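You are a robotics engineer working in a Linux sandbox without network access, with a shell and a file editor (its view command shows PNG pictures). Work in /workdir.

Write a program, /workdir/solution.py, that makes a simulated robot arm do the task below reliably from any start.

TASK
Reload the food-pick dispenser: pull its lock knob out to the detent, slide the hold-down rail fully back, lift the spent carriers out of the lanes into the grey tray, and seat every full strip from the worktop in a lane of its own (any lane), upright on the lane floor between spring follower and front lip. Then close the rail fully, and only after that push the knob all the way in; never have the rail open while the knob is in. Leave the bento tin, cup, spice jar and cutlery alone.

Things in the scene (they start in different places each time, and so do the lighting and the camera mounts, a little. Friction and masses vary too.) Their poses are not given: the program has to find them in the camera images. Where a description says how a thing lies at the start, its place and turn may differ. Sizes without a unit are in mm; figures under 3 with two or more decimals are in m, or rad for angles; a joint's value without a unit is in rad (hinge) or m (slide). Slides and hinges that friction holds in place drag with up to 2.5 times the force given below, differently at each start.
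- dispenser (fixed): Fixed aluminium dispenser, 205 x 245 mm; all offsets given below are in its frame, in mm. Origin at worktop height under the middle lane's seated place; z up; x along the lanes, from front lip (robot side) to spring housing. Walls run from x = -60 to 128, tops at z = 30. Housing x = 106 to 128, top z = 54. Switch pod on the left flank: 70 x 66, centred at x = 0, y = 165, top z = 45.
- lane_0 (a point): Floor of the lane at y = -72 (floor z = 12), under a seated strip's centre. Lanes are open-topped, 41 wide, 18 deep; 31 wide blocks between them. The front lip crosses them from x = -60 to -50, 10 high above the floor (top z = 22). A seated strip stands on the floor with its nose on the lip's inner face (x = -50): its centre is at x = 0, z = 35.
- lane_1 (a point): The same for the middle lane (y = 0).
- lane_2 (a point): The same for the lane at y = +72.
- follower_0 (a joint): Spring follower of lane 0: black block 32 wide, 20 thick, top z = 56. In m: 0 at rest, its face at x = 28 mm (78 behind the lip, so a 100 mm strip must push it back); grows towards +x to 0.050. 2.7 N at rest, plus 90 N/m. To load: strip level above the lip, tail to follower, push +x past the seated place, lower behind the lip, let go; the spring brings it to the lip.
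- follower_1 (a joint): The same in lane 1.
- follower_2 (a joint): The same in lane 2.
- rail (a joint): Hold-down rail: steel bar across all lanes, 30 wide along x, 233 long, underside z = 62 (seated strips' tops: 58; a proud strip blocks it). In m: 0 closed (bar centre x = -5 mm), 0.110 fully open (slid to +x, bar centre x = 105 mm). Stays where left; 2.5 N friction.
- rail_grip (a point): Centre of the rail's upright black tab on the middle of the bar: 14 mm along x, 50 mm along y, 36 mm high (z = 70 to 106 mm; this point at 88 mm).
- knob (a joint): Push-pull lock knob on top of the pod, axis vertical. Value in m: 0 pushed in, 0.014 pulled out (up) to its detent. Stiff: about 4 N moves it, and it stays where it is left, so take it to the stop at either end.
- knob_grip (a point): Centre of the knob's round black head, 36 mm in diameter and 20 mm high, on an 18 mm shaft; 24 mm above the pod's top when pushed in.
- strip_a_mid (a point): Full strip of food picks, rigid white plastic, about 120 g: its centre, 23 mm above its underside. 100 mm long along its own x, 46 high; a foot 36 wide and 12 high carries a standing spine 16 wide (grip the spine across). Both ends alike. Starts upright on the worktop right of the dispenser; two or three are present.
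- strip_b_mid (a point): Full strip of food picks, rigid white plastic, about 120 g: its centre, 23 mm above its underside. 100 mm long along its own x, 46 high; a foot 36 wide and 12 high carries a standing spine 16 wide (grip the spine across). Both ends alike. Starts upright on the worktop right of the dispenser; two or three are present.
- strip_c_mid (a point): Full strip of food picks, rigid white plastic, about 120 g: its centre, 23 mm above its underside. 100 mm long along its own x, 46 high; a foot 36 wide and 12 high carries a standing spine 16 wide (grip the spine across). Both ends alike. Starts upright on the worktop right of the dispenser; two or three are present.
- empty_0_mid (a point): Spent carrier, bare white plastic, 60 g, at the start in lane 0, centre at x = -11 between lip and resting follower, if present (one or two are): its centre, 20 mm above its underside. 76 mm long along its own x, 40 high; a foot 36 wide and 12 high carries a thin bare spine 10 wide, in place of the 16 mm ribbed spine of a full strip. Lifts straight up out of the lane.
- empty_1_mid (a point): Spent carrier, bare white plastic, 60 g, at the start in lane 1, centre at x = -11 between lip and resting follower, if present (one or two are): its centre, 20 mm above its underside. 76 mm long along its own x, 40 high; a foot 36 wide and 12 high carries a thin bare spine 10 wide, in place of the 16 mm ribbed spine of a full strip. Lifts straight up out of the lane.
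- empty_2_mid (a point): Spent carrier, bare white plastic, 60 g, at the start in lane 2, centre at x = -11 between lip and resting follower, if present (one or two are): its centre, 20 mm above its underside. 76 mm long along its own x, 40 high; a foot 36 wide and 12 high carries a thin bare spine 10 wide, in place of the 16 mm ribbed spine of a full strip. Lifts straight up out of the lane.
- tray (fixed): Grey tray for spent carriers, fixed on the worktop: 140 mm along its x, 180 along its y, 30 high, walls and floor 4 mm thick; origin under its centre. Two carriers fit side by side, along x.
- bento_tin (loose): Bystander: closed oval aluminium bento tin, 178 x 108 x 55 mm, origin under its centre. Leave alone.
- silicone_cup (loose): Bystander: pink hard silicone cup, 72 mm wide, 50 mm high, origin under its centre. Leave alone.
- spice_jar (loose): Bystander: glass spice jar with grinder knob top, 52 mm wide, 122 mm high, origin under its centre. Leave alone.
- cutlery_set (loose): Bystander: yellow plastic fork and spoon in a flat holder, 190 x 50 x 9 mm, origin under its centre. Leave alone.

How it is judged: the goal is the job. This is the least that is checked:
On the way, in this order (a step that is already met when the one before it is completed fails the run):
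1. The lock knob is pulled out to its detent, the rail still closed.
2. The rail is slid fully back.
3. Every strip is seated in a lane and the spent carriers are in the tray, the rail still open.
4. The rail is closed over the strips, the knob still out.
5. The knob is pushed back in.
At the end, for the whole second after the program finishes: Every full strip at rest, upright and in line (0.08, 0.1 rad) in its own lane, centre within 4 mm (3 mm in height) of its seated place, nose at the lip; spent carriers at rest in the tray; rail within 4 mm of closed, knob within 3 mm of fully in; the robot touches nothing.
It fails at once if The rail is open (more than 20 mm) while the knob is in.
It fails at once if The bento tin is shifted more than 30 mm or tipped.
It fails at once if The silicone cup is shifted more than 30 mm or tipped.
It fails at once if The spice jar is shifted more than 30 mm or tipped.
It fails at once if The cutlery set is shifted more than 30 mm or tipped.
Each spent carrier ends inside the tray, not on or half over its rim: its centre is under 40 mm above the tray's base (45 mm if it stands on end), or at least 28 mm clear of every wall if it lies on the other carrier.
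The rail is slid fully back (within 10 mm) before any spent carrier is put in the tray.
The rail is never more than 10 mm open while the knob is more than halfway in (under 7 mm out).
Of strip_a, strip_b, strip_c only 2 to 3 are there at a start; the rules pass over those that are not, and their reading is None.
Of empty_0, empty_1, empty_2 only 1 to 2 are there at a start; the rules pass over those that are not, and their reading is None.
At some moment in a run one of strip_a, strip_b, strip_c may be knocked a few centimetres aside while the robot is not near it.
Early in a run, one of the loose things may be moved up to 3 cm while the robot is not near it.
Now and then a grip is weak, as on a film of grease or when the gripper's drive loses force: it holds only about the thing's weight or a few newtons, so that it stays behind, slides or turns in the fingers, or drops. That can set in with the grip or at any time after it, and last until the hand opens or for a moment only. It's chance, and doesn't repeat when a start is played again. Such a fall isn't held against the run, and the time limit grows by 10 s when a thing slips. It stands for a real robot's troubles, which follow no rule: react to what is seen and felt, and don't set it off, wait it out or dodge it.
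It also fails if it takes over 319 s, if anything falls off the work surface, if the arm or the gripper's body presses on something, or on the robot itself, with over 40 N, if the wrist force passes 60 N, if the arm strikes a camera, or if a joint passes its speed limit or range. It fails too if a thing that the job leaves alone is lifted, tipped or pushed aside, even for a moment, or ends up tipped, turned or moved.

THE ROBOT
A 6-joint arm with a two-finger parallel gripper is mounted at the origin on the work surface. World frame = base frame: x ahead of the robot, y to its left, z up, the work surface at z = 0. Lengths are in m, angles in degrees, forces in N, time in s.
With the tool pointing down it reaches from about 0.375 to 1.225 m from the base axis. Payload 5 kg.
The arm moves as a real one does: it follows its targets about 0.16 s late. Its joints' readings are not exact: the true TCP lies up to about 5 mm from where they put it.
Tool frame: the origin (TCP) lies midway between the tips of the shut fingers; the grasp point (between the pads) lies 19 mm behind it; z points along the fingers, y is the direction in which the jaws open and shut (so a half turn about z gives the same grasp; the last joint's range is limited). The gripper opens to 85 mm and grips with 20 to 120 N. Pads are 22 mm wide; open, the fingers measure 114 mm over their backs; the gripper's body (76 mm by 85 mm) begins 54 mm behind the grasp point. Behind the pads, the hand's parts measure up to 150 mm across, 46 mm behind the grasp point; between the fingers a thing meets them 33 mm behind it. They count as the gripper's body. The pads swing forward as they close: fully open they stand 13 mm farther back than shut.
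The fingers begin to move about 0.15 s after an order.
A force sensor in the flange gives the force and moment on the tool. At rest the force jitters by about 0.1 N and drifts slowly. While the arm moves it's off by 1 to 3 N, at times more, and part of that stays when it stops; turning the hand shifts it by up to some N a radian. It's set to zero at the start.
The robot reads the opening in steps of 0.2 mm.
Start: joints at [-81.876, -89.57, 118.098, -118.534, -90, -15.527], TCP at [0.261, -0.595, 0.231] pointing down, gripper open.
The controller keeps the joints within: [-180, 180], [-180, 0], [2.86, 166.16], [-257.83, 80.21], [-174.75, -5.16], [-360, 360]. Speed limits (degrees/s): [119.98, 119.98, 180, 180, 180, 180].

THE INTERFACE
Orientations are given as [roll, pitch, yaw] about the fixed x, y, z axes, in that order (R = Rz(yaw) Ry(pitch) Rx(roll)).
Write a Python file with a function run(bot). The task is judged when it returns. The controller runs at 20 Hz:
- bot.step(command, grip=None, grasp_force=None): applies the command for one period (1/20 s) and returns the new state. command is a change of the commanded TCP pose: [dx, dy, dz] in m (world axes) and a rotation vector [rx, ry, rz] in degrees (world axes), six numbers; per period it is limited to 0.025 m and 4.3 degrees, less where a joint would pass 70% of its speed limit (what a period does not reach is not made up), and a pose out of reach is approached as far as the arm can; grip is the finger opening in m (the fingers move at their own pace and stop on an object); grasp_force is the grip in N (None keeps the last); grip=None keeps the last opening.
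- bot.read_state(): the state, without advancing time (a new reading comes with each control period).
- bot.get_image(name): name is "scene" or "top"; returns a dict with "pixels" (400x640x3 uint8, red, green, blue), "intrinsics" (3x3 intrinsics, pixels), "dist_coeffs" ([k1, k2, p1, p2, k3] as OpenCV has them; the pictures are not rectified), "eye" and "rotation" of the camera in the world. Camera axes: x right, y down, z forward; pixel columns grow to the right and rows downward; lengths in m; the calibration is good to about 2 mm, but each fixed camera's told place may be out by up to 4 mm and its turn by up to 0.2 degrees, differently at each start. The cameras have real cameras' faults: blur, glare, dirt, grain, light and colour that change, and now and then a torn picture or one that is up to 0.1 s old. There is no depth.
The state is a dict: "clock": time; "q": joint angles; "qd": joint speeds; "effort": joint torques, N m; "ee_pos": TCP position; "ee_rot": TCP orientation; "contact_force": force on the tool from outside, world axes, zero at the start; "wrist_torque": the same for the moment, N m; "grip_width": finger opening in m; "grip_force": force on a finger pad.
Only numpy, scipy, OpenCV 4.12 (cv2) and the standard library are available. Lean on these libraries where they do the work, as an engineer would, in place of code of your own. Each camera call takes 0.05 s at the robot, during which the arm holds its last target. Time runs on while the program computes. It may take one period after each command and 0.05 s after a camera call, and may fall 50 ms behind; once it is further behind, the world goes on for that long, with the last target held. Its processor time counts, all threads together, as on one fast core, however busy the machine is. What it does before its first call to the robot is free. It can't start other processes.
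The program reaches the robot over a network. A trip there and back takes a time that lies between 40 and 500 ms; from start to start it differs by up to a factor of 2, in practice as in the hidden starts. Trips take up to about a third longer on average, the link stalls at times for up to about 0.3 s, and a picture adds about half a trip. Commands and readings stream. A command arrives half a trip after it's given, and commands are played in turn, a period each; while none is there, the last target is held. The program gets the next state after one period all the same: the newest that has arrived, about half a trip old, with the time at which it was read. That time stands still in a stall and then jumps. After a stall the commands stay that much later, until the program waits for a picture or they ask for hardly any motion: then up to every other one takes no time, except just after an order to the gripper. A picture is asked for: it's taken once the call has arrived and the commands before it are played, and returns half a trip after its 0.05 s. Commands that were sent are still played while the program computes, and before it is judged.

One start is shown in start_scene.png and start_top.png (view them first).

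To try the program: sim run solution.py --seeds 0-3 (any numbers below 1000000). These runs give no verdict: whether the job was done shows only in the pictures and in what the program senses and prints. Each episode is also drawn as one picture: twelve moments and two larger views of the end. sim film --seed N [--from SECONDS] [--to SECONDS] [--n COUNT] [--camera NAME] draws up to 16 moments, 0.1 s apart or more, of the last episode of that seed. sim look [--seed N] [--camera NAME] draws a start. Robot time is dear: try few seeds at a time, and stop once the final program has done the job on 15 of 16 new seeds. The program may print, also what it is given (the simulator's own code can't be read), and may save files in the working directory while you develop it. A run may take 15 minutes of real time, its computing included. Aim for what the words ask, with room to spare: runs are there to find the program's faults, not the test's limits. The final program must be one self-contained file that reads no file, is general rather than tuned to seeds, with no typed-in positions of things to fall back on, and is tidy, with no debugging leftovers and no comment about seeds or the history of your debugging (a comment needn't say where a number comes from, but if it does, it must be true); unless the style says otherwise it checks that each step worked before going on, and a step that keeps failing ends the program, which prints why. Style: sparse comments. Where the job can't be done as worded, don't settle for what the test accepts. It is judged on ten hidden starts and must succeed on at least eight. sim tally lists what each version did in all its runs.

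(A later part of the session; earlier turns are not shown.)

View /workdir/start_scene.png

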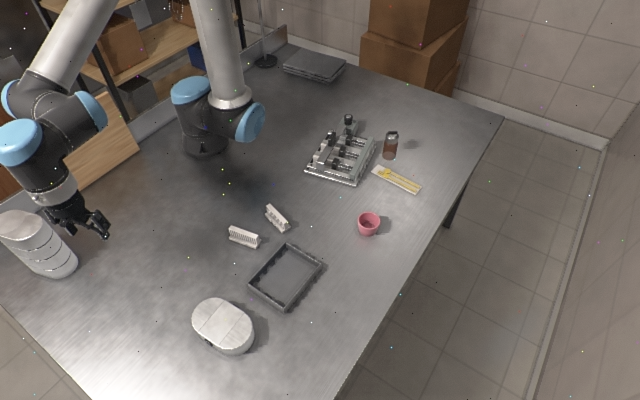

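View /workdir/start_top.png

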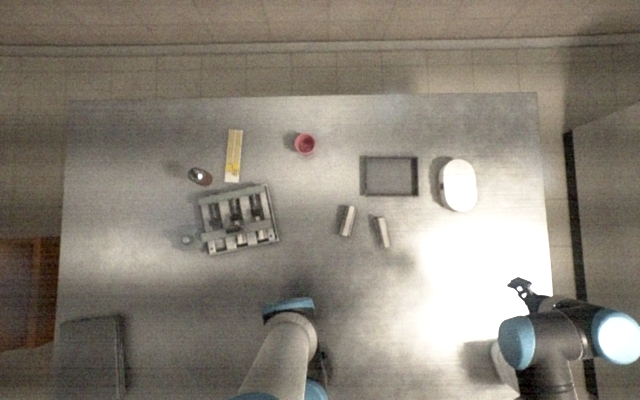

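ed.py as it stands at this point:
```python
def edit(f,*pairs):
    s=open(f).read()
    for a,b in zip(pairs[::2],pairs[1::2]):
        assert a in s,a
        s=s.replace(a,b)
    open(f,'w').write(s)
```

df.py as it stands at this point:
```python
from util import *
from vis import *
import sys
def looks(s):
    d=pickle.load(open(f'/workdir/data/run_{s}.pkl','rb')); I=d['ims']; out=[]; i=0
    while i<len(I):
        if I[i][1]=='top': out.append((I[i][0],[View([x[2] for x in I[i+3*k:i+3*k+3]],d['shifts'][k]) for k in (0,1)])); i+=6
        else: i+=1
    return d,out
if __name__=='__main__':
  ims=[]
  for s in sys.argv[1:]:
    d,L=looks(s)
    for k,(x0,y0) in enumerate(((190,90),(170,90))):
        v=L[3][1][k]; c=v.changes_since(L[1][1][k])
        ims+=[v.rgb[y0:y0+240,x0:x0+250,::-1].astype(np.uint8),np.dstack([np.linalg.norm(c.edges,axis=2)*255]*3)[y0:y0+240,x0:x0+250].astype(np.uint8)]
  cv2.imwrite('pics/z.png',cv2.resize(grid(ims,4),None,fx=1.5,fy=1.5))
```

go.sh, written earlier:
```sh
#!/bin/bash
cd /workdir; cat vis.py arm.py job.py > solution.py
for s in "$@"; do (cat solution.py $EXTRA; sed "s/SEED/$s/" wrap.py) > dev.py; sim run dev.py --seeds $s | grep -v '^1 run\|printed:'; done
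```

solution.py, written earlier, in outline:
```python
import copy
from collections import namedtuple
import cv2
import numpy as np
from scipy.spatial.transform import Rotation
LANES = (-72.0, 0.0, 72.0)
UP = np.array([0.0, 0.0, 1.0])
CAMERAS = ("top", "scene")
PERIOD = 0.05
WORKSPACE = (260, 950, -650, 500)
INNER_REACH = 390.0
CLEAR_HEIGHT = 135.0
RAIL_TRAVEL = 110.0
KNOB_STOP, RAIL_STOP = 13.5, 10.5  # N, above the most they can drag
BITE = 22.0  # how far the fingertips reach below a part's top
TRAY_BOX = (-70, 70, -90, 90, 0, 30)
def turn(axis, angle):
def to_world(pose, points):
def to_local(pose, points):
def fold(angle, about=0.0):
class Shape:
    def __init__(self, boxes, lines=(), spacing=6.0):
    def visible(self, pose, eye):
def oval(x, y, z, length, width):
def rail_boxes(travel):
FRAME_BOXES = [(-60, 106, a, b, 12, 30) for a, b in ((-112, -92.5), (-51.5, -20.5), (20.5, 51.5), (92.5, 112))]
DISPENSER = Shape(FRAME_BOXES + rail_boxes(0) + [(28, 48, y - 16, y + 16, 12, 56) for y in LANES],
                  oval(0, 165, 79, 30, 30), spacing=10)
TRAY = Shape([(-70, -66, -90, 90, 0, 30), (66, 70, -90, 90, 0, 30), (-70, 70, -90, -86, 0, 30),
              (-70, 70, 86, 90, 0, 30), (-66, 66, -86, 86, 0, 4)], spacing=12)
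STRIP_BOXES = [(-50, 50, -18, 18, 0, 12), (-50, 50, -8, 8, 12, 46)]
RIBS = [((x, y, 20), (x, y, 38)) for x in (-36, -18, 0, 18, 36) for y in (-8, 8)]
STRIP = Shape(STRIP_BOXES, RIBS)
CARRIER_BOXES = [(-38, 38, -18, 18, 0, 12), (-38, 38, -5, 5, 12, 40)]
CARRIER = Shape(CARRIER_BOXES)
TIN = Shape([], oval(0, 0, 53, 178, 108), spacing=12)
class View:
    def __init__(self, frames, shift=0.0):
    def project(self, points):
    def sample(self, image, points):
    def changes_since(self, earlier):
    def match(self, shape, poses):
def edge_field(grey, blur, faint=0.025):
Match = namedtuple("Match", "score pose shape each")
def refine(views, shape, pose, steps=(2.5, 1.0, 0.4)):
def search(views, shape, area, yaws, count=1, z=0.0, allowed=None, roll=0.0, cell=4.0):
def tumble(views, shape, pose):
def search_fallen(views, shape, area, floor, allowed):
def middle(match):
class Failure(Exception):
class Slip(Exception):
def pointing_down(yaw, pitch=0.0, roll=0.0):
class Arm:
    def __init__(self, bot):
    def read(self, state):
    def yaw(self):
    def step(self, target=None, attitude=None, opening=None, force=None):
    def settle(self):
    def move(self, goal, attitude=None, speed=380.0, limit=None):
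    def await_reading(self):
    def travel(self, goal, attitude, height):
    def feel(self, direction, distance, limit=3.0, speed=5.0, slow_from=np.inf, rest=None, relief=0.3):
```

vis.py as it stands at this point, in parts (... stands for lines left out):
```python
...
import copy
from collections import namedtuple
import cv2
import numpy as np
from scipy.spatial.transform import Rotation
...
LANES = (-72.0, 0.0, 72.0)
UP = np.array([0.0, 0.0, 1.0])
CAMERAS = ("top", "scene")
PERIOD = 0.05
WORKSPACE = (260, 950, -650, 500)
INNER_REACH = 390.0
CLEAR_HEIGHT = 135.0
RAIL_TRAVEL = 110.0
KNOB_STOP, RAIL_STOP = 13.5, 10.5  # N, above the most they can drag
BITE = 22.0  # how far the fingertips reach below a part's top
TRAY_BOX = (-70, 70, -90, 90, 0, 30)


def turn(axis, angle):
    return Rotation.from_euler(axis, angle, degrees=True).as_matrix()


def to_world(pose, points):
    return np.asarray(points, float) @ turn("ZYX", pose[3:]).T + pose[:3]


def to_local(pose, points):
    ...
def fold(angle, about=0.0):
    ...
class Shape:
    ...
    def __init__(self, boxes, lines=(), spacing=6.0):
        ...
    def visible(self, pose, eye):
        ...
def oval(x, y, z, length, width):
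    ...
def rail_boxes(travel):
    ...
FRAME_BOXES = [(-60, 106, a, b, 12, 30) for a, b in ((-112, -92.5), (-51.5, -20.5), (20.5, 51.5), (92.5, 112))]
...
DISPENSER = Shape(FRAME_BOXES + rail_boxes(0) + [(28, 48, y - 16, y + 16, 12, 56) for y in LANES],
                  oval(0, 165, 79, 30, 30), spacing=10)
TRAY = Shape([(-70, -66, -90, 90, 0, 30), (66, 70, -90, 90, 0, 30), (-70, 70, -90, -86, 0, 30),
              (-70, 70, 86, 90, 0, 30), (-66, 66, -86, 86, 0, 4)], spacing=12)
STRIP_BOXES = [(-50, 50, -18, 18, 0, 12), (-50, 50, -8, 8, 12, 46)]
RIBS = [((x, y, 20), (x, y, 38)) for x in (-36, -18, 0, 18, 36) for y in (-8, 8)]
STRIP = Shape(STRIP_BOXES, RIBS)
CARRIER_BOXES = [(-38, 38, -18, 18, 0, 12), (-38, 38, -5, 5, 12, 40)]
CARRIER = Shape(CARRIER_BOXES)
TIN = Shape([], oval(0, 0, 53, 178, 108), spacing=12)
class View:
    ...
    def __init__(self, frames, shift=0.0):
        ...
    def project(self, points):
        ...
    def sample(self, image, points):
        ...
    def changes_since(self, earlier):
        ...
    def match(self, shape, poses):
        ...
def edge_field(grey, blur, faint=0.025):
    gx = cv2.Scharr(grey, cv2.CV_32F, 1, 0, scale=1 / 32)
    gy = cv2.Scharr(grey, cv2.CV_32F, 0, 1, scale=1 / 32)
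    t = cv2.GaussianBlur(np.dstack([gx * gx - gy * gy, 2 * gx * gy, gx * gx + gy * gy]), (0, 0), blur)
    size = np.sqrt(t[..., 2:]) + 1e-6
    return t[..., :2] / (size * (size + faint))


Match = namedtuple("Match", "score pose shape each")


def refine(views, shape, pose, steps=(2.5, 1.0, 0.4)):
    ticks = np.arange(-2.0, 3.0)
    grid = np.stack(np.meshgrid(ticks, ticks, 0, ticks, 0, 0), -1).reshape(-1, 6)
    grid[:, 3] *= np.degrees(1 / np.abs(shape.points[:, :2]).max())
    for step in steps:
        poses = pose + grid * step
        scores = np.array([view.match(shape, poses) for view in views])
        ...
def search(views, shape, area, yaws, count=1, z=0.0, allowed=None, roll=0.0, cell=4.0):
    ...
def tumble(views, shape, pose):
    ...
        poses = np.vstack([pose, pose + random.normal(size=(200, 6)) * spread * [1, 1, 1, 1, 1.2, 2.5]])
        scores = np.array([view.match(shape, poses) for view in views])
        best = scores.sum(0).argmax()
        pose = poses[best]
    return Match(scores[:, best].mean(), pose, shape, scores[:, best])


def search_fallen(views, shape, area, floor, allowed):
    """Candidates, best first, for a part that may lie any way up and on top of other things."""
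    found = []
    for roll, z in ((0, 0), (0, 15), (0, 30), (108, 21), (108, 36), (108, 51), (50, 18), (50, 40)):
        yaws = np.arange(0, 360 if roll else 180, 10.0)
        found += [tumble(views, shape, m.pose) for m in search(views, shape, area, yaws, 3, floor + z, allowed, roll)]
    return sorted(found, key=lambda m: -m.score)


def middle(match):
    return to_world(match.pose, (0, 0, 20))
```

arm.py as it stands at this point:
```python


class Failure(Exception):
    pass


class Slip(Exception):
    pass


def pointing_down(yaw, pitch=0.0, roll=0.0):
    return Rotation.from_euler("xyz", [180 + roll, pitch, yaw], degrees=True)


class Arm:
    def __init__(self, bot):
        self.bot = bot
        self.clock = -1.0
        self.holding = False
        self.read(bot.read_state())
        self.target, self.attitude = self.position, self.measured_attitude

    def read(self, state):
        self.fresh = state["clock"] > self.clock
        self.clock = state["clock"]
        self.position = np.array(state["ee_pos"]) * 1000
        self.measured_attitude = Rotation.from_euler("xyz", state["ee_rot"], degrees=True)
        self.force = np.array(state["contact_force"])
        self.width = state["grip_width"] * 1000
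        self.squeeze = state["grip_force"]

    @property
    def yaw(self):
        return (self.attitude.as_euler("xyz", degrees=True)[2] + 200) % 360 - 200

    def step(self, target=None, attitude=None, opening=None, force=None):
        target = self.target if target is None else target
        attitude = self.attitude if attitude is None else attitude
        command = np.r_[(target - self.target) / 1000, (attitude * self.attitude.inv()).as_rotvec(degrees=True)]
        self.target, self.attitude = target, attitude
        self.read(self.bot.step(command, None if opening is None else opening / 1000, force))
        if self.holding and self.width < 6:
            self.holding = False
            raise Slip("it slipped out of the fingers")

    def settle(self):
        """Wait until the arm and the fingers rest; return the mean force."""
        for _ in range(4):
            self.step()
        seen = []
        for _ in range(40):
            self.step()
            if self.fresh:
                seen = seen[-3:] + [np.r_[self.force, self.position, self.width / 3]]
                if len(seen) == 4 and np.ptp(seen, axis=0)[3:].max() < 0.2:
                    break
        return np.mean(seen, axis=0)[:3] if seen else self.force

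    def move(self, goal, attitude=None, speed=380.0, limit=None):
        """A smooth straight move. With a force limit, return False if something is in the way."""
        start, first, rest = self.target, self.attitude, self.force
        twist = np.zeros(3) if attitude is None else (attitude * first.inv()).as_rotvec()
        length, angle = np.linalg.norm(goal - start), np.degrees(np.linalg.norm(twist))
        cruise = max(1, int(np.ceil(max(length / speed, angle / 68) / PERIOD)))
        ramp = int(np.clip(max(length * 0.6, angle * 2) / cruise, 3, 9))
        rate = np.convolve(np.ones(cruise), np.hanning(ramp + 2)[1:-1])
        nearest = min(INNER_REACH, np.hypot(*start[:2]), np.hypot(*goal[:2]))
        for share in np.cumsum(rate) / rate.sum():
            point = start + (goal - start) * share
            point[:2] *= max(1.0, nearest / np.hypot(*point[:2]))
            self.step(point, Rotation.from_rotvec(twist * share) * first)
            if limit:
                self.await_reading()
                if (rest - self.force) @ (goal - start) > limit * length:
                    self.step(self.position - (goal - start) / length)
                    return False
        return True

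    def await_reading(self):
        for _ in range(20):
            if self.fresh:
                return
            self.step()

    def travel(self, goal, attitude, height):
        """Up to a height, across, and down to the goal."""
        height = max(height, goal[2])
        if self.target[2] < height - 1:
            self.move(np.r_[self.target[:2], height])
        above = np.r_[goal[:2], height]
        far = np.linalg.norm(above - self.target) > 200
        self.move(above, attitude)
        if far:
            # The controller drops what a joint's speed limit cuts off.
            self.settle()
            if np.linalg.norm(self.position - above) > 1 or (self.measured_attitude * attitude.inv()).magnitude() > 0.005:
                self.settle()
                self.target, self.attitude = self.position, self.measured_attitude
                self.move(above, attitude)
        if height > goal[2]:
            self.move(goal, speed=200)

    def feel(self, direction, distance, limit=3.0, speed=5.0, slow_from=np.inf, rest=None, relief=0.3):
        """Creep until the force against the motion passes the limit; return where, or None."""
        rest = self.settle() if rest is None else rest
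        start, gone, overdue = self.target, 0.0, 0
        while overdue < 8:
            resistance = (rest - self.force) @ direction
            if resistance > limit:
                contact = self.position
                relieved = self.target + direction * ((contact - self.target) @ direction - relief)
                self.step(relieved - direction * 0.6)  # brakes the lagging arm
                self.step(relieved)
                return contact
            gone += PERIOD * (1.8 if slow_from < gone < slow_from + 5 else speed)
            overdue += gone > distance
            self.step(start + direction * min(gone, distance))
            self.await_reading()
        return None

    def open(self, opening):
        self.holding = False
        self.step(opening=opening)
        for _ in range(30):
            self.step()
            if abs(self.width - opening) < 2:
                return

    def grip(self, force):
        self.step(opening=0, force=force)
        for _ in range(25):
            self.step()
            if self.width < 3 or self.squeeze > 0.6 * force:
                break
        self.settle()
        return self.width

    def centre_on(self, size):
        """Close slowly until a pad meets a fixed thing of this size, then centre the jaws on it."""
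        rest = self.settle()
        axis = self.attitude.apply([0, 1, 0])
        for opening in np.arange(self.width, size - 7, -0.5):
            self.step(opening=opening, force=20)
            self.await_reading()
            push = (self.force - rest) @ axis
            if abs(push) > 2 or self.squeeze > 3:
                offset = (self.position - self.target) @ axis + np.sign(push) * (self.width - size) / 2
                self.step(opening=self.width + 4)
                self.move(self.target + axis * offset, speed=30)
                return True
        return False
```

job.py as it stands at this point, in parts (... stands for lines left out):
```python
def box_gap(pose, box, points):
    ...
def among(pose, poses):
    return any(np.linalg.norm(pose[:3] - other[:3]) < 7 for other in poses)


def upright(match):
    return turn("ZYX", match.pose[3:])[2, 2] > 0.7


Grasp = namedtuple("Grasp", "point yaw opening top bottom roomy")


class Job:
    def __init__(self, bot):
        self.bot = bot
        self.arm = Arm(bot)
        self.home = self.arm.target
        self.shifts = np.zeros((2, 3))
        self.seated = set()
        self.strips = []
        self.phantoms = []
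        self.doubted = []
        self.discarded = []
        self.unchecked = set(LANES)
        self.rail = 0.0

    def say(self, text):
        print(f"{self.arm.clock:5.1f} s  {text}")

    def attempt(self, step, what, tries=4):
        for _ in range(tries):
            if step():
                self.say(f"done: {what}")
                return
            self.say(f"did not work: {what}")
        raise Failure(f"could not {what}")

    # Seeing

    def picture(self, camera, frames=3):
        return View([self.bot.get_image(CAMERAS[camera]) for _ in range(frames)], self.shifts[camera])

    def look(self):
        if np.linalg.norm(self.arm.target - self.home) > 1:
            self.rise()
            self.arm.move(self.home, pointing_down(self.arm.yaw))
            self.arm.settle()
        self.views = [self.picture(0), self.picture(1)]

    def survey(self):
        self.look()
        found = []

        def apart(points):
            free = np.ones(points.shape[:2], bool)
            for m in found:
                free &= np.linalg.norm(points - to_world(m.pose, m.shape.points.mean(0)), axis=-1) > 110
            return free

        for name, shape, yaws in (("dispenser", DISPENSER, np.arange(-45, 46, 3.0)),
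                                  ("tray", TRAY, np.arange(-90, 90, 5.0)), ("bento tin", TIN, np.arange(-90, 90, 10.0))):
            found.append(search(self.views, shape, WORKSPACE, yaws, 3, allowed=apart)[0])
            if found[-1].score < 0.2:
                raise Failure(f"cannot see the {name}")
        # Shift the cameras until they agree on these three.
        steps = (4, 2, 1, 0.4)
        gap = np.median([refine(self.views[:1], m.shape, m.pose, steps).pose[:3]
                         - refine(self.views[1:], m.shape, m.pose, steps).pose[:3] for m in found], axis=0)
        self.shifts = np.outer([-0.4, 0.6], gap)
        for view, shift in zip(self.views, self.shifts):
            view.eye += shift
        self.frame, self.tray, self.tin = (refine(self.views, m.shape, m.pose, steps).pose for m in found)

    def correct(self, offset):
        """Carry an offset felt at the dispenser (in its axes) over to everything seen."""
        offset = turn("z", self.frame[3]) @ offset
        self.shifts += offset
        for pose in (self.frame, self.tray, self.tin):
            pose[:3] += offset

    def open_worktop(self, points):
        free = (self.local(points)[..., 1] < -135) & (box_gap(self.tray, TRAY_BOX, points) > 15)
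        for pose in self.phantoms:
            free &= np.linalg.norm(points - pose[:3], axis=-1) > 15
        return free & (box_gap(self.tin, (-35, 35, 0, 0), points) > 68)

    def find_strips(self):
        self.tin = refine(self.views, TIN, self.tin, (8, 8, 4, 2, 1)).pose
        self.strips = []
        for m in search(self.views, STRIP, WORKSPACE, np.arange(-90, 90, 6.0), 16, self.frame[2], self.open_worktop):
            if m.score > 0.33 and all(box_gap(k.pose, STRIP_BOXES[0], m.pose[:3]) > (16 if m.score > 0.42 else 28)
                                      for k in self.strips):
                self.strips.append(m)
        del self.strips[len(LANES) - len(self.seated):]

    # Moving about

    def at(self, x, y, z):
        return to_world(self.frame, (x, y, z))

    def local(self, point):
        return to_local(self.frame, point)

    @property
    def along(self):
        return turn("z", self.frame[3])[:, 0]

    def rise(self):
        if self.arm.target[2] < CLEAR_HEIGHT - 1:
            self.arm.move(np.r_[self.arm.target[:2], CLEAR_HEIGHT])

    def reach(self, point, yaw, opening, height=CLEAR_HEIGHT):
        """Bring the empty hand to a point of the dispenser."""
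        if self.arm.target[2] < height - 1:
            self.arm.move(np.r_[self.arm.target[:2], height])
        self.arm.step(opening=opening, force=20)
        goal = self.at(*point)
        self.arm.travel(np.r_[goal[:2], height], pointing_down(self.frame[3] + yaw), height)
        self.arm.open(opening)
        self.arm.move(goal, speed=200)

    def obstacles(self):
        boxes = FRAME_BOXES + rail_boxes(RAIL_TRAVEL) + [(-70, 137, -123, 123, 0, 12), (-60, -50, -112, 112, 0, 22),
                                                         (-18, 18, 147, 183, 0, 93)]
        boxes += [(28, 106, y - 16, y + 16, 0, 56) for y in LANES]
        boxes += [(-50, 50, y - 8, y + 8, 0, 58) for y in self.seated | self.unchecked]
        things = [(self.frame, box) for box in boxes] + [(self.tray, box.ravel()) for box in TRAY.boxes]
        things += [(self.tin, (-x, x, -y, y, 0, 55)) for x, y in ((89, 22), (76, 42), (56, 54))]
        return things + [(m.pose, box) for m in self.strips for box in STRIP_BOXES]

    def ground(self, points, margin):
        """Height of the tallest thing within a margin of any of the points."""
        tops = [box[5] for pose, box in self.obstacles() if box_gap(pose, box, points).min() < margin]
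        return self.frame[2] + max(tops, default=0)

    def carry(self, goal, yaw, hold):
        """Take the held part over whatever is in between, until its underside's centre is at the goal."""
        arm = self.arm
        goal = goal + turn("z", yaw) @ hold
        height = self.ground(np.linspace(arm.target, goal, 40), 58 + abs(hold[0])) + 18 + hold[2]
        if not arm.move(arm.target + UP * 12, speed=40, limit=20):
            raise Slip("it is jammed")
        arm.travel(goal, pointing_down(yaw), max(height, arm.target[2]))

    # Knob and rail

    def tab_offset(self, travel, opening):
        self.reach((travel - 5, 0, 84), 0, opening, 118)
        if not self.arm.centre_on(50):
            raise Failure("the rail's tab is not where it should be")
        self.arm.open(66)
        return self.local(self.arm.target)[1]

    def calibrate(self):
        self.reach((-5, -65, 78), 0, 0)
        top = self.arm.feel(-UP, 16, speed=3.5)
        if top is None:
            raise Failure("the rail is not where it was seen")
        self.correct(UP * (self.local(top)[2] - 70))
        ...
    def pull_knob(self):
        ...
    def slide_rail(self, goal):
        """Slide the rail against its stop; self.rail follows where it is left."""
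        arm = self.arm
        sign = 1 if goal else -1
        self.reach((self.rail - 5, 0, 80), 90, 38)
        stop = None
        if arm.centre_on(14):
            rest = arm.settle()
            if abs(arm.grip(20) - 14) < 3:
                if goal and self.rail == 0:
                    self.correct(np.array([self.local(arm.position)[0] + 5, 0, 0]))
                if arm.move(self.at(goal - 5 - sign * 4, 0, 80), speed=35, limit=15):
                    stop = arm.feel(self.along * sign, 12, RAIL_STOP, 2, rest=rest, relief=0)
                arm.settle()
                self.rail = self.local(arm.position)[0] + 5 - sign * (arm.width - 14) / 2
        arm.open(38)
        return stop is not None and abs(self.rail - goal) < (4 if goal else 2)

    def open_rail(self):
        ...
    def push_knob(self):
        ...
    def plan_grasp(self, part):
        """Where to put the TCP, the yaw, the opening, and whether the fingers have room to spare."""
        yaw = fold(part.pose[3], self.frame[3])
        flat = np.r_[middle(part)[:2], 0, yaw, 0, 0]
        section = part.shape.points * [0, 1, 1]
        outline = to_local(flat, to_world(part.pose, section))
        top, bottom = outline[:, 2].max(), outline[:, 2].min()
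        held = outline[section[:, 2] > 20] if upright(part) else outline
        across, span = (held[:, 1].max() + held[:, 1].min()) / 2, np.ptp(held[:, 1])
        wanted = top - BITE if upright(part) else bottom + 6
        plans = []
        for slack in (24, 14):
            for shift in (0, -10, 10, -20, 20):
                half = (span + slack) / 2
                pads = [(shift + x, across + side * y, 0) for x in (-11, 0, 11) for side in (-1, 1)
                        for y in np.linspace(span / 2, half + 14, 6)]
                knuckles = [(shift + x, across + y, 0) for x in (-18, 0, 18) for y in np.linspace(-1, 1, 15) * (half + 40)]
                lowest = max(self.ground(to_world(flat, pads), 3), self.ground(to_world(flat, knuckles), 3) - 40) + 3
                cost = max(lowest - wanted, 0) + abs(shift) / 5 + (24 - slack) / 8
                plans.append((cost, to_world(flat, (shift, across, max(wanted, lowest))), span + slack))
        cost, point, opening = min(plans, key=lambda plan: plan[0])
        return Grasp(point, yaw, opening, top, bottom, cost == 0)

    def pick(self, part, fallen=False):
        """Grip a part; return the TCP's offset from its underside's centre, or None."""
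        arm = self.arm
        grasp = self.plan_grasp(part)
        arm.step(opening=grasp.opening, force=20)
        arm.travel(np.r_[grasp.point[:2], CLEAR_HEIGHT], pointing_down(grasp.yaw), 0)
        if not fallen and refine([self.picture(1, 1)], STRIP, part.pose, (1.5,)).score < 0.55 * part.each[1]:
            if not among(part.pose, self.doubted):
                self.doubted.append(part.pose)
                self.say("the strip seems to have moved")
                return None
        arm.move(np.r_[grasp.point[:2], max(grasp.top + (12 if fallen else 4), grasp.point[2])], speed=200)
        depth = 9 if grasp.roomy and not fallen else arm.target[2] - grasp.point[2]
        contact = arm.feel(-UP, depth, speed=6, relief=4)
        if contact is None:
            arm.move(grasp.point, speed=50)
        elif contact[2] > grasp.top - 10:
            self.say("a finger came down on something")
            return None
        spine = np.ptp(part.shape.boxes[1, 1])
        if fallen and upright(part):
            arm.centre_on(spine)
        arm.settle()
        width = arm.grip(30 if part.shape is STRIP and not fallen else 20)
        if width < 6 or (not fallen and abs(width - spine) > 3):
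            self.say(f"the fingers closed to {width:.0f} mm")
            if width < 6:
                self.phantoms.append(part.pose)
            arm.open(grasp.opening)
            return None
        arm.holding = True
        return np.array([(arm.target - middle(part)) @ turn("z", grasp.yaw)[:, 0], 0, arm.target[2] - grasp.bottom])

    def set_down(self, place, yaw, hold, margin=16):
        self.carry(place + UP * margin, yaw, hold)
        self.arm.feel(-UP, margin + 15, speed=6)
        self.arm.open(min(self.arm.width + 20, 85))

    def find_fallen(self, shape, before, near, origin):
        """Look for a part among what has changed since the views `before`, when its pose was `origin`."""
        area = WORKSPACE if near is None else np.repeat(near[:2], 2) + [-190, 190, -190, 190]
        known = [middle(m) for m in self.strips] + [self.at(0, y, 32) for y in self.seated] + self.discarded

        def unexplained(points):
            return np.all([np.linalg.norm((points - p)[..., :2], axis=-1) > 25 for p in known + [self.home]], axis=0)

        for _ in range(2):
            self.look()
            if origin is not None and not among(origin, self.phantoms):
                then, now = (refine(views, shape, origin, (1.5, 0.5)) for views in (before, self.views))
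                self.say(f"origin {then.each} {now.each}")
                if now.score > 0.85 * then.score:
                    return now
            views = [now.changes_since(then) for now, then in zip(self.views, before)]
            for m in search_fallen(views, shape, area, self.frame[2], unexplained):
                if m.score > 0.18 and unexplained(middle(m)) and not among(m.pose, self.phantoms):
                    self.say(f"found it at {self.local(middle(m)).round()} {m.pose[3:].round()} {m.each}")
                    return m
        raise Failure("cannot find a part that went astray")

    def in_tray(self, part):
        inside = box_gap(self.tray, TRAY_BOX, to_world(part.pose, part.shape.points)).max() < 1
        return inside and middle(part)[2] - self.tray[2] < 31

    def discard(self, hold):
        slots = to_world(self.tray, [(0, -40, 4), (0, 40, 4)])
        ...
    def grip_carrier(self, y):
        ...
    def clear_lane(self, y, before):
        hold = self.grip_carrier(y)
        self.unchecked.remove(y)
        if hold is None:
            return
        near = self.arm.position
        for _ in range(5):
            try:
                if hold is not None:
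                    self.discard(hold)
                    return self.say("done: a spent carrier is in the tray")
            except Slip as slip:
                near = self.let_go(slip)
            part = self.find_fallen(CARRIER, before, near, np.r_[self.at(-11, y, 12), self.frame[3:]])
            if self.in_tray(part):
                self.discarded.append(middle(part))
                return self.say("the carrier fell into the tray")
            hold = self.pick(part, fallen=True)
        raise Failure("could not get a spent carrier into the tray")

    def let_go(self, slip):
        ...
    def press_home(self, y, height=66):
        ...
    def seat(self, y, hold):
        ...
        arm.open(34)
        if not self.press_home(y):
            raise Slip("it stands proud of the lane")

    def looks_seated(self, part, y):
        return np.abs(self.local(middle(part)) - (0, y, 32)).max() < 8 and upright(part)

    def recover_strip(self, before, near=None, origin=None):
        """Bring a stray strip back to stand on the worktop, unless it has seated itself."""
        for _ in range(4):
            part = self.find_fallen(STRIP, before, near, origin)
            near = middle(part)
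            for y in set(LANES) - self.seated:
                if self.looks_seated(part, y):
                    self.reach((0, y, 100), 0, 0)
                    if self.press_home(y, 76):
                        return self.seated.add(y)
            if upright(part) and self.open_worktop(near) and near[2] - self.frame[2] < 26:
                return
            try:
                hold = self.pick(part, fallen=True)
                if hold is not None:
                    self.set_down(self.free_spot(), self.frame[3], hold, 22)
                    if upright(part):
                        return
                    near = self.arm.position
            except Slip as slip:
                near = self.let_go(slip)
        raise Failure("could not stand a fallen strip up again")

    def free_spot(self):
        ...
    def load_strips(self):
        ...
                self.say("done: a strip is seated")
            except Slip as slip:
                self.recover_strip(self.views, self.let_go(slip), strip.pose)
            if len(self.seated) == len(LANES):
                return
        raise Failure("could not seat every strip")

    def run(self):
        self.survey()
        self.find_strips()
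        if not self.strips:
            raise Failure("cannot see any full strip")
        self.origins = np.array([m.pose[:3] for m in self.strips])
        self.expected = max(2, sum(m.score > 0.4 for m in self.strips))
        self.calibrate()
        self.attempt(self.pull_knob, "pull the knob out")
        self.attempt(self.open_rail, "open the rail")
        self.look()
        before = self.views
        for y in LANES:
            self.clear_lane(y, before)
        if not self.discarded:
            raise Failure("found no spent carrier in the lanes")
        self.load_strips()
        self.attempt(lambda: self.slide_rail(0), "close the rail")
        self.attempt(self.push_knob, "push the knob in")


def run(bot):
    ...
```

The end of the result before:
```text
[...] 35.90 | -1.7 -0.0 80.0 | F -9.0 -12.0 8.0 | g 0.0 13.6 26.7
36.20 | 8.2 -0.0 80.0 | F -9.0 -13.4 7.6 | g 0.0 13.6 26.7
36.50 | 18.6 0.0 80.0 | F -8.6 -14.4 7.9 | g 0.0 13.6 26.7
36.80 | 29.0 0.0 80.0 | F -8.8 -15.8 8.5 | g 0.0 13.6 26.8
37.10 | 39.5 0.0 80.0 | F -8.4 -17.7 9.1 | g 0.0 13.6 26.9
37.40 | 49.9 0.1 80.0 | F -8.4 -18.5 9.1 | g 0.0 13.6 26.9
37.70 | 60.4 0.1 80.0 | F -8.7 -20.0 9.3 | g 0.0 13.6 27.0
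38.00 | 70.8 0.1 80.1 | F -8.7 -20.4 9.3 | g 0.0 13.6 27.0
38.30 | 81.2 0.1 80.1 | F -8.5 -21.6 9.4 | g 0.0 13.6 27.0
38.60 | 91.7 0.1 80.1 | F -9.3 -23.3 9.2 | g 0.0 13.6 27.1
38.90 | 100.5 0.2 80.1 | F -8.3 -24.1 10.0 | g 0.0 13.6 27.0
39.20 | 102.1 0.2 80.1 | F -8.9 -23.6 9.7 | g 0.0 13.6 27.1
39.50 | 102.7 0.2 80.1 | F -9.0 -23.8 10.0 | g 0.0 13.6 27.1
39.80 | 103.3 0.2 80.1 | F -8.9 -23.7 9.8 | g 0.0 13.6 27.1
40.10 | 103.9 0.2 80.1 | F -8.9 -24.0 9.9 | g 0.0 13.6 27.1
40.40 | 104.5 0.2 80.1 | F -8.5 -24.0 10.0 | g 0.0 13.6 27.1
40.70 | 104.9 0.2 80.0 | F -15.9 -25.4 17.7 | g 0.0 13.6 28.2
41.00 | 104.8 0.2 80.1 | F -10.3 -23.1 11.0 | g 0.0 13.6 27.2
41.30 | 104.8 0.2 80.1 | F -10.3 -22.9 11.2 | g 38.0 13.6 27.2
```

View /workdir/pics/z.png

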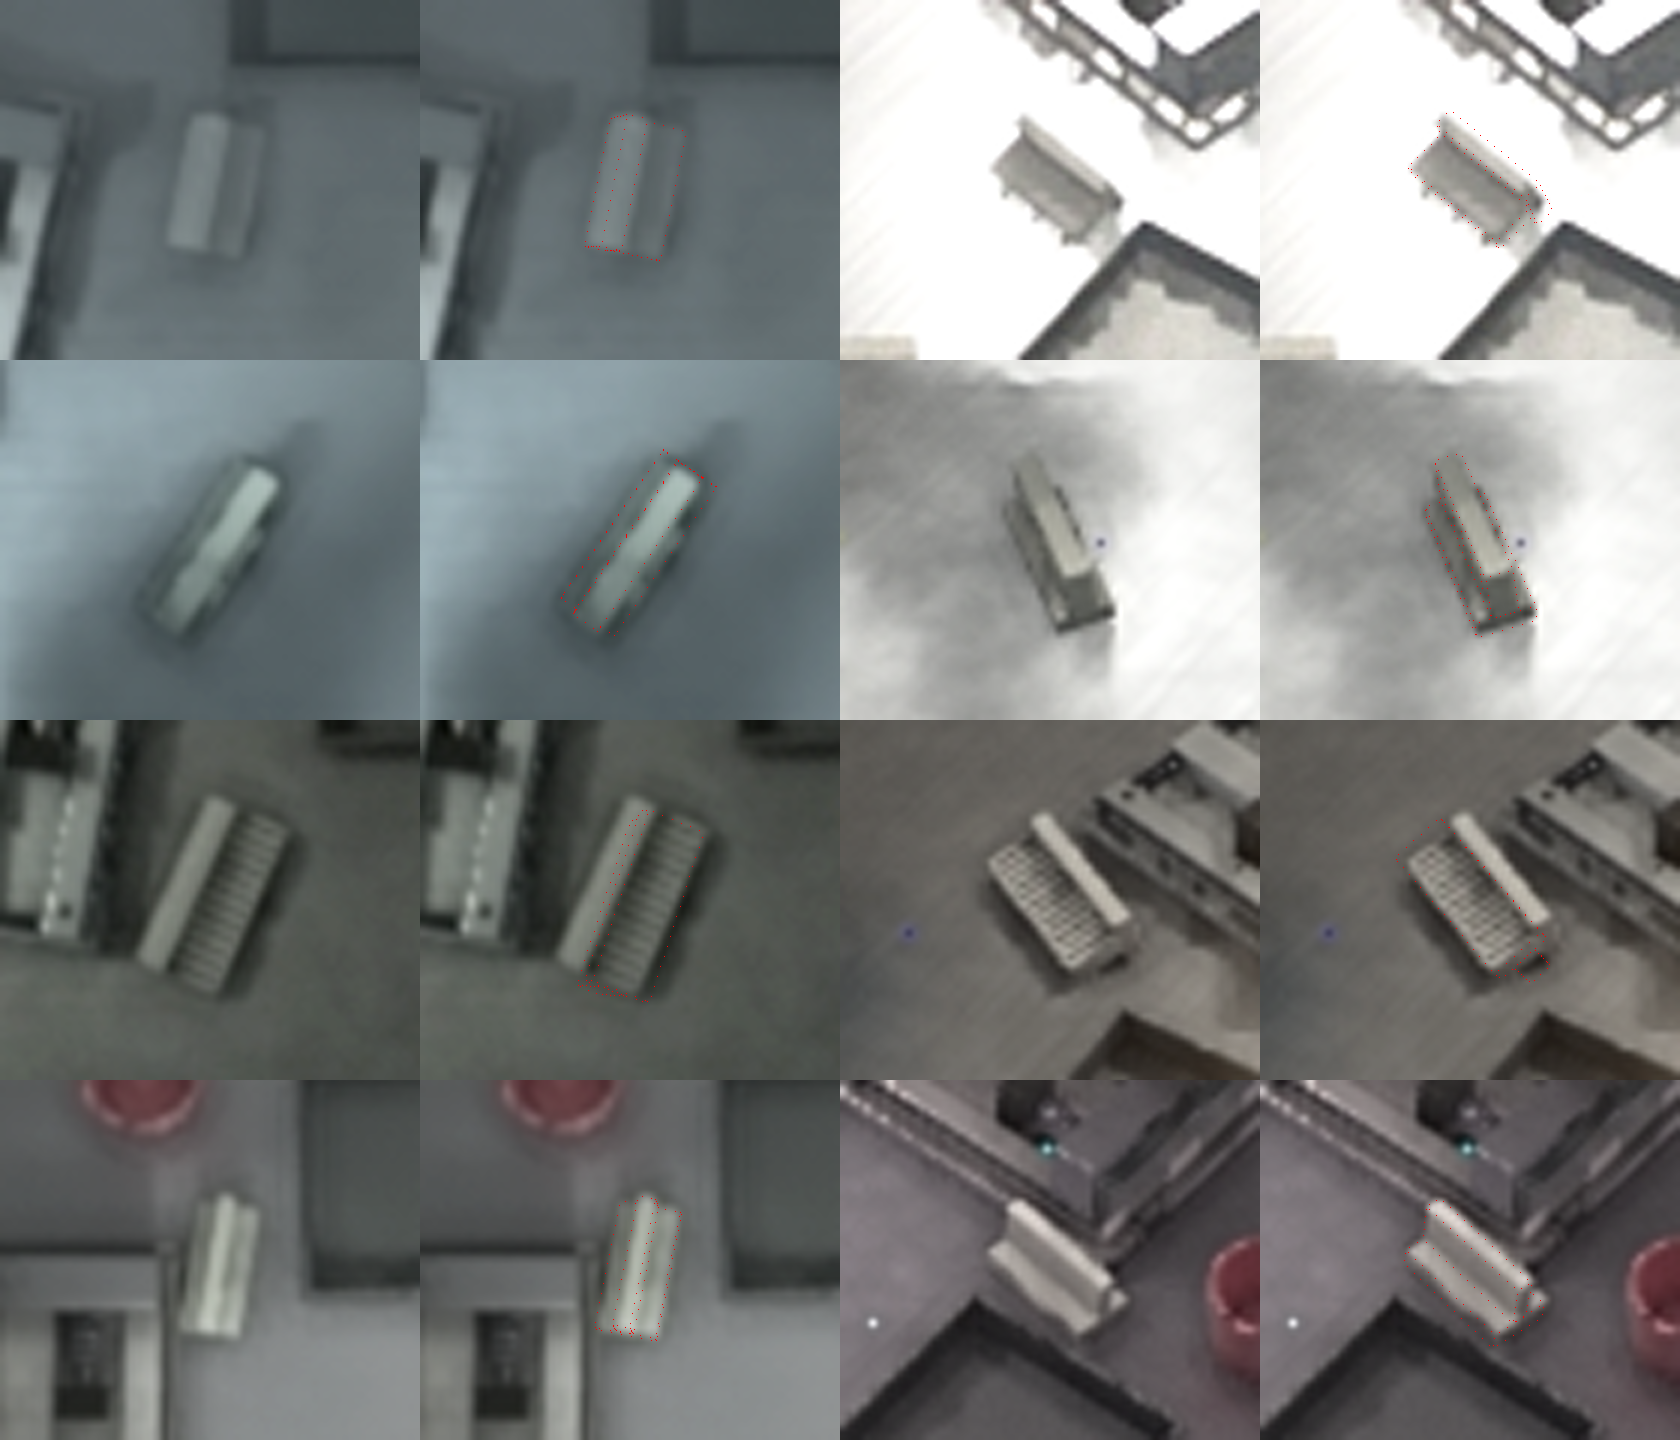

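```bash
cd /workdir; python3 - <<'E'
from ed import edit
def between(f,a,b):
    s=open(f).read(); return s[s.index(a):s.index(b)]
edit('vis.py',between('vis.py','def search_fallen','def middle'),'''def search_fallen(views, shape, area, floor, allowed):
    """Candidates for a dropped part: those resting on the floor, and those propped on something."""
    (_, foot_y, foot_z), (_, spine_y, spine_z) = shape.boxes[:, :, 1]
    side = 90 + np.degrees(np.arctan2(foot_y - spine_y, spine_z - foot_z))
    resting, propped = [], []
    for roll, z in ((0, 0), (side, 21), (0, 15), (0, 30), (100, 36), (side, 51), (50, 18), (50, 40)):
        found = search(views, shape, area, np.arange(0, 360 if roll else 180, 10.0), 3, floor + z, allowed, roll)
        if z in (0, 21):
            resting += found
        propped += [tumble(views, shape, m.pose) for m in found]
    return resting, propped


''',
"Match = namedtuple(\"Match\", \"score pose shape each\")\n\n\n","",
"TRAY_BOX = (-70, 70, -90, 90, 0, 30)\n",'''TRAY_BOX = (-70, 70, -90, 90, 0, 30)
BASE_BOX = (-69, 137, -123, 123, 0, 12)

Match = namedtuple("Match", "score pose shape each")
Grasp = namedtuple("Grasp", "point yaw opening top bottom roomy")
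''')
edit('arm.py',between('arm.py','def pointing_down','class Arm'),'''def orientation(attitude):
    """The tool points down, turned by a yaw and leaning towards one of its fingers."""
    yaw, lean = attitude
    return Rotation.from_euler("xyz", [180 + lean, 0, yaw], degrees=True)


''',
"        self.target, self.attitude = self.position, self.measured_attitude\n\n    def read",
'''        self.target, self.commanded = self.position, self.measured
        self.attitude = np.array([self.measured.as_euler("xyz", degrees=True)[2], 0.0])

    def read''',
between('arm.py','    @property','    def step'),'',
between('arm.py','        attitude = self.attitude if','        self.read(self.bot.step'),'''        self.attitude = self.attitude if attitude is None else attitude
        wanted = orientation(self.attitude)
        command = np.r_[(target - self.target) / 1000, (wanted * self.commanded.inv()).as_rotvec(degrees=True)]
        self.target, self.commanded = target, wanted
''',
between('arm.py','    def move','        cruise ='),'''    def move(self, goal, attitude=None, speed=380.0, limit=None, give=None):
        """A smooth move that yields along the axis `give`; False if the force ahead passes the limit."""
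        start, first, rest, yielded = self.target, self.attitude, self.force, np.zeros(3)
        twist = np.zeros(2) if attitude is None else attitude - first
        length, angle = np.linalg.norm(goal - start), np.hypot(twist[0], 1.6 * twist[1])
''',
"            self.step(point, Rotation.from_rotvec(twist * share) * first)\n",'''            if give is not None:
                yielded += give * ((self.force - rest) @ give) * 0.005
            self.step(point + yielded, first + twist * share)
''',
between('arm.py','            if np.linalg.norm(self.position - above)','                self.move(above, attitude)\n        if height'),
'''            askew = (self.measured * self.commanded.inv()).magnitude()
            if np.linalg.norm(self.position - above) > 1 or askew > 0.005:
                self.settle()
                self.target, self.commanded = self.position, self.measured
''',
"self.measured_attitude","self.measured",
"self.attitude.apply","self.commanded.apply",
"def travel(self, goal, attitude, height)","def travel(self, goal, attitude, height=0.0)",
"> 200\n","> 200 or np.abs(attitude - self.attitude).max() > 100\n")
J='job.py'
edit(J,'Grasp = namedtuple("Grasp", "point yaw opening top bottom roomy")\n\n\n','',
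"self.arm.move(self.home, pointing_down(self.arm.yaw))","self.arm.move(self.home, (self.frame[3], 0))",
"pointing_down(self.frame[3] + yaw), height)","(self.frame[3] + yaw, 0))",
"pointing_down(grasp.yaw), 0)","(grasp.yaw, 0))",
"[(-70, 137, -123, 123, 0, 12), (-60, -50, -112, 112, 0, 22),\n                                                         (-18,","[BASE_BOX, (-60, -50, -112, 112, 0, 22), (-18,",
"        free = (self.local(points)[..., 1] < -135) & (box_gap(self.tray, TRAY_BOX, points) > 15)\n",
'''        p = self.local(points)
        free = ((p[..., 1] < -135) | (p[..., 0] < -85)) & (box_gap(self.tray, TRAY_BOX, points) > 15)
''',
between(J,'    def ground','    # Knob and rail'),'''    def ground(self, points, margin):
        """For each point, the height of the tallest thing within a margin of it."""
        tops = [box[5] * (box_gap(pose, box, points) < margin) for pose, box in self.obstacles()]
        return self.frame[2] + np.max(tops, axis=0)

    def carry(self, goal, yaw, hold):
        """Take the held part over whatever is in between, until its underside's centre is at the goal."""
        arm = self.arm
        stops = [goal + turn("z", yaw) @ hold]
        outer, inner = sorted(self.local([arm.target, stops[0]]), key=lambda p: p[1])
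        if outer[1] < -170 and inner[1] > -120:
            # Cross the dispenser square to its lanes, away from the rail.
            stops.insert(0, self.at(inner[0], -165, 0))
            stops[0][:2] *= max(1.0, INNER_REACH / np.hypot(*stops[0][:2]))
        if not arm.move(arm.target + UP * 12, speed=40, limit=20):
            raise Slip("it is jammed")
        footprint = [(x - hold[0], y, 0) for x in range(-50, 51, 10) for y in (-20, 0, 20)]
        for stop in stops:
            route = np.linspace(np.r_[arm.target, arm.attitude[0], 0, 0], np.r_[stop, yaw, 0, 0], 30)
            swept = np.vstack([to_world(pose, footprint) for pose in route])
            height = max(self.ground(swept, 9).max() + 18 + hold[2], arm.target[2])
            arm.travel(stop if stop is stops[-1] else np.r_[stop[:2], height], (yaw, arm.attitude[1]), height)

''',
"speed=35, limit=15)","speed=35, limit=15, give=np.cross(UP, self.along))",
"lowest = max(self.ground(to_world(flat, pads), 3), self.ground(to_world(flat, knuckles), 3) - 40) + 3",
"lowest = 3 + max(self.ground(to_world(flat, pads), 3).max(),\n                                 self.ground(to_world(flat, knuckles), 3).max() - 40)",
between(J,'    def find_fallen','    def in_tray'),'''    def find_fallen(self, shape, near, before=None, origin=None):
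        """Look for a stray part; given earlier views, in which its pose was `origin`, only where they differ."""
        area = WORKSPACE if near is None else np.repeat(near[:2], 2) + np.tile([-1, 1], 2) * (220 if before else 70)
        known = [middle(m) for m in self.strips] + [self.at(0, y, 32) for y in self.seated] + self.discarded

        def unexplained(points):
            apart = [np.linalg.norm((points - p)[..., :2], axis=-1) > 25 for p in known]
            return np.all(apart + [box_gap(self.tin, (-35, 35, 0, 0), points) > 60], axis=0)

        def merit(match, propped):
            points = to_world(match.pose, shape.points)
            support = self.ground(points, 4)
            sunk, afloat = (self.ground(points, -3) - points[:, 2]).max(), (points[:, 2] - support).min()
            doubt = 0 if not propped else 0.05 if support.max() > self.frame[2] else 0.2
            return match.score - doubt - 0.01 * np.clip(max(sunk, afloat) - 4, 0, 15)

        for _ in range(2):
            self.look()
            if origin is not None and not among(origin, self.phantoms):
                then, now = (refine(views, shape, origin, (1.5, 0.5)) for views in (before, self.views))
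                if now.score > 0.9 * then.score:
                    return now
            views = [now.changes_since(then) for now, then in zip(self.views, before)] if before else self.views
            groups = search_fallen(views, shape, area, self.frame[2], unexplained)
            found = [(m, propped) for propped, group in enumerate(groups) for m in group
                     if m.score > 0.22 and unexplained(middle(m)) and not among(m.pose, self.phantoms)]
            if found:
                part = max(found, key=lambda f: merit(*f))[0]
                self.say(f"found it at {self.local(middle(part)).round()}, turned {part.pose[3:].round()}")
                return part
        raise Failure("cannot find a part that went astray")

''',
"find_fallen(CARRIER, before, near,","find_fallen(CARRIER, near, before,",
between(J,'    def recover_strip','    def run(self)'),'''    def recover_strip(self, near, before=None, origin=None):
        """Bring a stray strip back to stand on the worktop, unless it has seated itself."""
        for _ in range(5):
            part = self.find_fallen(STRIP, near, before, origin)
            near = middle(part)
            for y in set(LANES) - self.seated:
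                if self.looks_seated(part, y):
                    self.reach((0, y, 100), 0, 0)
                    if self.press_home(y, 76):
                        self.seated.add(y)
                        return
                    self.rise()
            if not part.pose[4:].any() and self.open_worktop(near):
                return
            try:
                if abs(turn("ZYX", part.pose[3:])[2, 1]) > 0.8:
                    moved = self.stand_up(part)
                else:
                    hold = self.pick(part, fallen=True)
                    moved = hold is not None
                    if moved:
                        self.set_down(*self.free_spot([self.arm.attitude[0]], 40), hold, 22)
                if moved:
                    near, before, origin = self.arm.position, None, None
            except Slip as slip:
                near, before, origin = self.let_go(slip), self.views, part.pose
        raise Failure("could not stand a fallen strip up again")

    def stand_up(self, part):
        """Pinch the raised edge of a lying strip's foot, roll it past its balance, and let it down."""
        arm = self.arm
        axes = turn("ZYX", part.pose[3:])
        edge = np.sign(axes[2, 1])
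        yaw = fold(part.pose[3], self.frame[3])
        side = -np.sign(axes[:, 2] @ turn("z", yaw)[:, 1])
        lean = side * np.clip(-np.degrees(np.arcsin(axes[2, 2])), -20, 20)
        inward = orientation((yaw, lean)).apply(UP)
        pinch = to_world(part.pose, (0, edge * 8, 6))
        arm.step(opening=34, force=20)
        arm.travel(pinch - inward * 22, (yaw, lean), CLEAR_HEIGHT)
        arm.feel(inward, 28, relief=2.5)
        if abs(arm.grip(40) - 12) > 3:
            arm.open(34)
            return False
        arm.holding = True
        # The hand will lean across the line from the base, where the wrist has room.
        bearing = np.degrees(np.arctan2(*self.origins.mean(0)[1::-1]))
        yaws = [yaw + (bearing + a - side * 90 - yaw + 180) % 360 - 180 for a in (-100, -70, -40, 40, 70, 100)]
        spot, yaw = self.free_spot(yaws, side * 150)
        self.carry(spot + UP * 30, yaw, UP * 28)
        arm.move(spot + UP * 50, (yaw, -side * 58))
        arm.move(spot + UP * 34, speed=60)
        arm.feel(-UP, 20, relief=4)
        arm.open(21)
        arm.move(arm.target - arm.commanded.apply(UP) * 35, speed=30)
        arm.move(arm.target + UP * 60)
        arm.move(spot + UP * CLEAR_HEIGHT, (yaw, 0))
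        arm.settle()
        return True

    def free_spot(self, yaws, reach):
        """The roomiest place and yaw, near where the strips stood, for one with room to one side."""
        ticks = np.arange(-90, 91, 30)
        spots = (self.origins[:, None] + np.stack(np.meshgrid(ticks, ticks, 0), -1).reshape(-1, 3)).reshape(-1, 3)
        spots = spots[np.hypot(*spots.T[:2]) > INNER_REACH + 50]
        spots = spots[(spots[:, 0] > WORKSPACE[0] + 80) & (np.linalg.norm((spots - self.home)[:, :2], axis=1) > 220)]
        footprint = np.array([(x, y, 0) for x in (-50, 0, 50) for y in (-40, 0, 40, reach * 0.6, reach)])
        points = np.array([spots[:, None] + footprint @ turn("z", yaw).T for yaw in yaws])
        room = np.min([box_gap(pose, box, points) for pose, box in self.obstacles()], axis=(0, 3))
        merit = np.minimum(room, 50) - 0.02 * np.linalg.norm(spots - self.arm.target, axis=1)
        i, j = np.unravel_index(merit.argmax(), merit.shape)
        return np.r_[spots[j, :2], self.frame[2]], yaws[i]

    def load_strips(self, before):
        for _ in range(10):
            self.look()
            self.find_strips()
            self.say(f"{[(m.pose[:4], m.each) for m in self.strips]}")
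            if not self.strips:
                if len(self.seated) >= self.expected:
                    return
                self.recover_strip(None, before)
                continue
            # The nearest strip goes to the farthest lane needed, so none is carried over another.
            y = [y for y in LANES if y not in self.seated][len(self.strips) - 1]
            self.strips.sort(key=lambda m: self.local(m.pose[:3])[1])
            strip = self.strips.pop()
            hold = self.pick(strip)
            if hold is None:
                if among(strip.pose, self.awkward):
                    self.recover_strip(strip.pose)
                continue
            try:
                self.seat(y, hold)
                self.seated.add(y)
                self.say("done: a strip is seated")
            except Slip as slip:
                self.recover_strip(self.let_go(slip), self.views, strip.pose)
            if len(self.seated) == len(LANES):
                return
        raise Failure("could not seat every strip")

''',
"self.load_strips()","self.load_strips(before)",
"self.doubted = []\n","self.doubted = []\n        self.awkward = []\n",
'''came down on something")
''','''came down on something")
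            self.awkward.append(part.pose)
''',
'''            if width < 6:
                self.phantoms.append(part.pose)
''','''            (self.phantoms if width < 6 else self.awkward).append(part.pose)
''')
E
./go.sh; cat > off.py <<'E'
from df import looks
import solution as S, numpy as np, sys
from scipy.spatial.transform import Rotation as R
class Fake:
    p=np.array([.261,-.595,.231]); r=R.from_euler('xyz',[180,0,-66],degrees=True); t=0; g=.085; w=.012
    def read_state(s): return dict(clock=s.t,ee_pos=s.p,ee_rot=s.r.as_euler('xyz',degrees=True),contact_force=np.zeros(3),grip_width=max(s.g,s.w),grip_force=40*(s.g<s.w))
    def step(s,c,g=None,f=None):
        assert np.linalg.norm(c[:3])<.025 and np.linalg.norm(c[3:])<4.3,c
        s.p=s.p+c[:3]; s.r=R.from_rotvec(c[3:],degrees=True)*s.r; s.t+=.05; s.g=s.g if g is None else g; return s.read_state()
for a in sys.argv[1:]:
    s,k,i0,i1=a.split(':'); d,L=looks(s); j=S.Job(Fake()); j.frame,j.tray,j.tin=d['frame'],d['tray'],d['tin']; j.look=lambda:0; j.unchecked=set()
    j.views=L[0][1]; j.find_strips(); j.origins=np.array([m.pose[:3] for m in j.strips]); j.strips=[]
    j.views=L[int(i1)][1]; m=j.find_fallen(S.STRIP if k=='s' else S.CARRIER,j.at(0,-110,0),L[int(i0)][1])
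    if k=='s' and not S.upright(m): print(j.stand_up(m),j.arm.clock,j.arm.target,j.arm.attitude)
    else:
        h=j.pick(m,True); print(j.plan_grasp(m),h)
        j.discard(h) if k=='c' else j.set_down(*j.free_spot([j.arm.attitude[0]],40),h,22)
E
python3 off.py 0:c:1:-1 1:s:-2:-1 2:s:-2:-1 4:c:1:-1
```

```text
  0.0 s  found it at [ 104. -205.   13.], turned [349.   0. 115.]
Grasp(point=array([509.5063196 , -17.22792231,   5.80369876]), yaw=np.float64(-10.60311346855875), opening=np.float64(69.96591875839371), top=np.float64(37.509357279399815), bottom=np.float64(-0.19630123699926472), roomy=True) [-1.35636443e-14  0.00000000e+00  6.00000000e+00]
  0.0 s  found it at [-146. -235.   20.], turned [146.   0.   0.]
Grasp(point=array([389.86583515, -91.56423422,  24.10948999]), yaw=np.float64(-33.8961130068896), opening=np.float64(40.0), top=np.float64(46.10948999087775), bottom=np.float64(0.10948999087774783), roomy=True) [-7.55671422e-15  0.00000000e+00  2.40000000e+01]
  0.0 s  found it at [ -24. -198.   20.], turned [157.   0.   0.]
Grasp(point=array([441.68741067,  17.68084738,  24.13696017]), yaw=np.float64(-23.124506458430133), opening=np.float64(40.000000000000014), top=np.float64(46.1369601735914), bottom=np.float64(0.13696017359139037), roomy=True) [6.14078883e-15 0.00000000e+00 2.40000000e+01]
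  0.0 s  found it at [ 121. -146.   20.], turned [168.   0.   0.]
Grasp(point=array([653.34590829, -36.13808124,  18.15517329]), yaw=np.float64(-12.110897139955648), opening=np.float64(33.999999999999986), top=np.float64(40.15517329177953), bottom=np.float64(0.15517329177953343), roomy=False) [20.  0. 18.]
```

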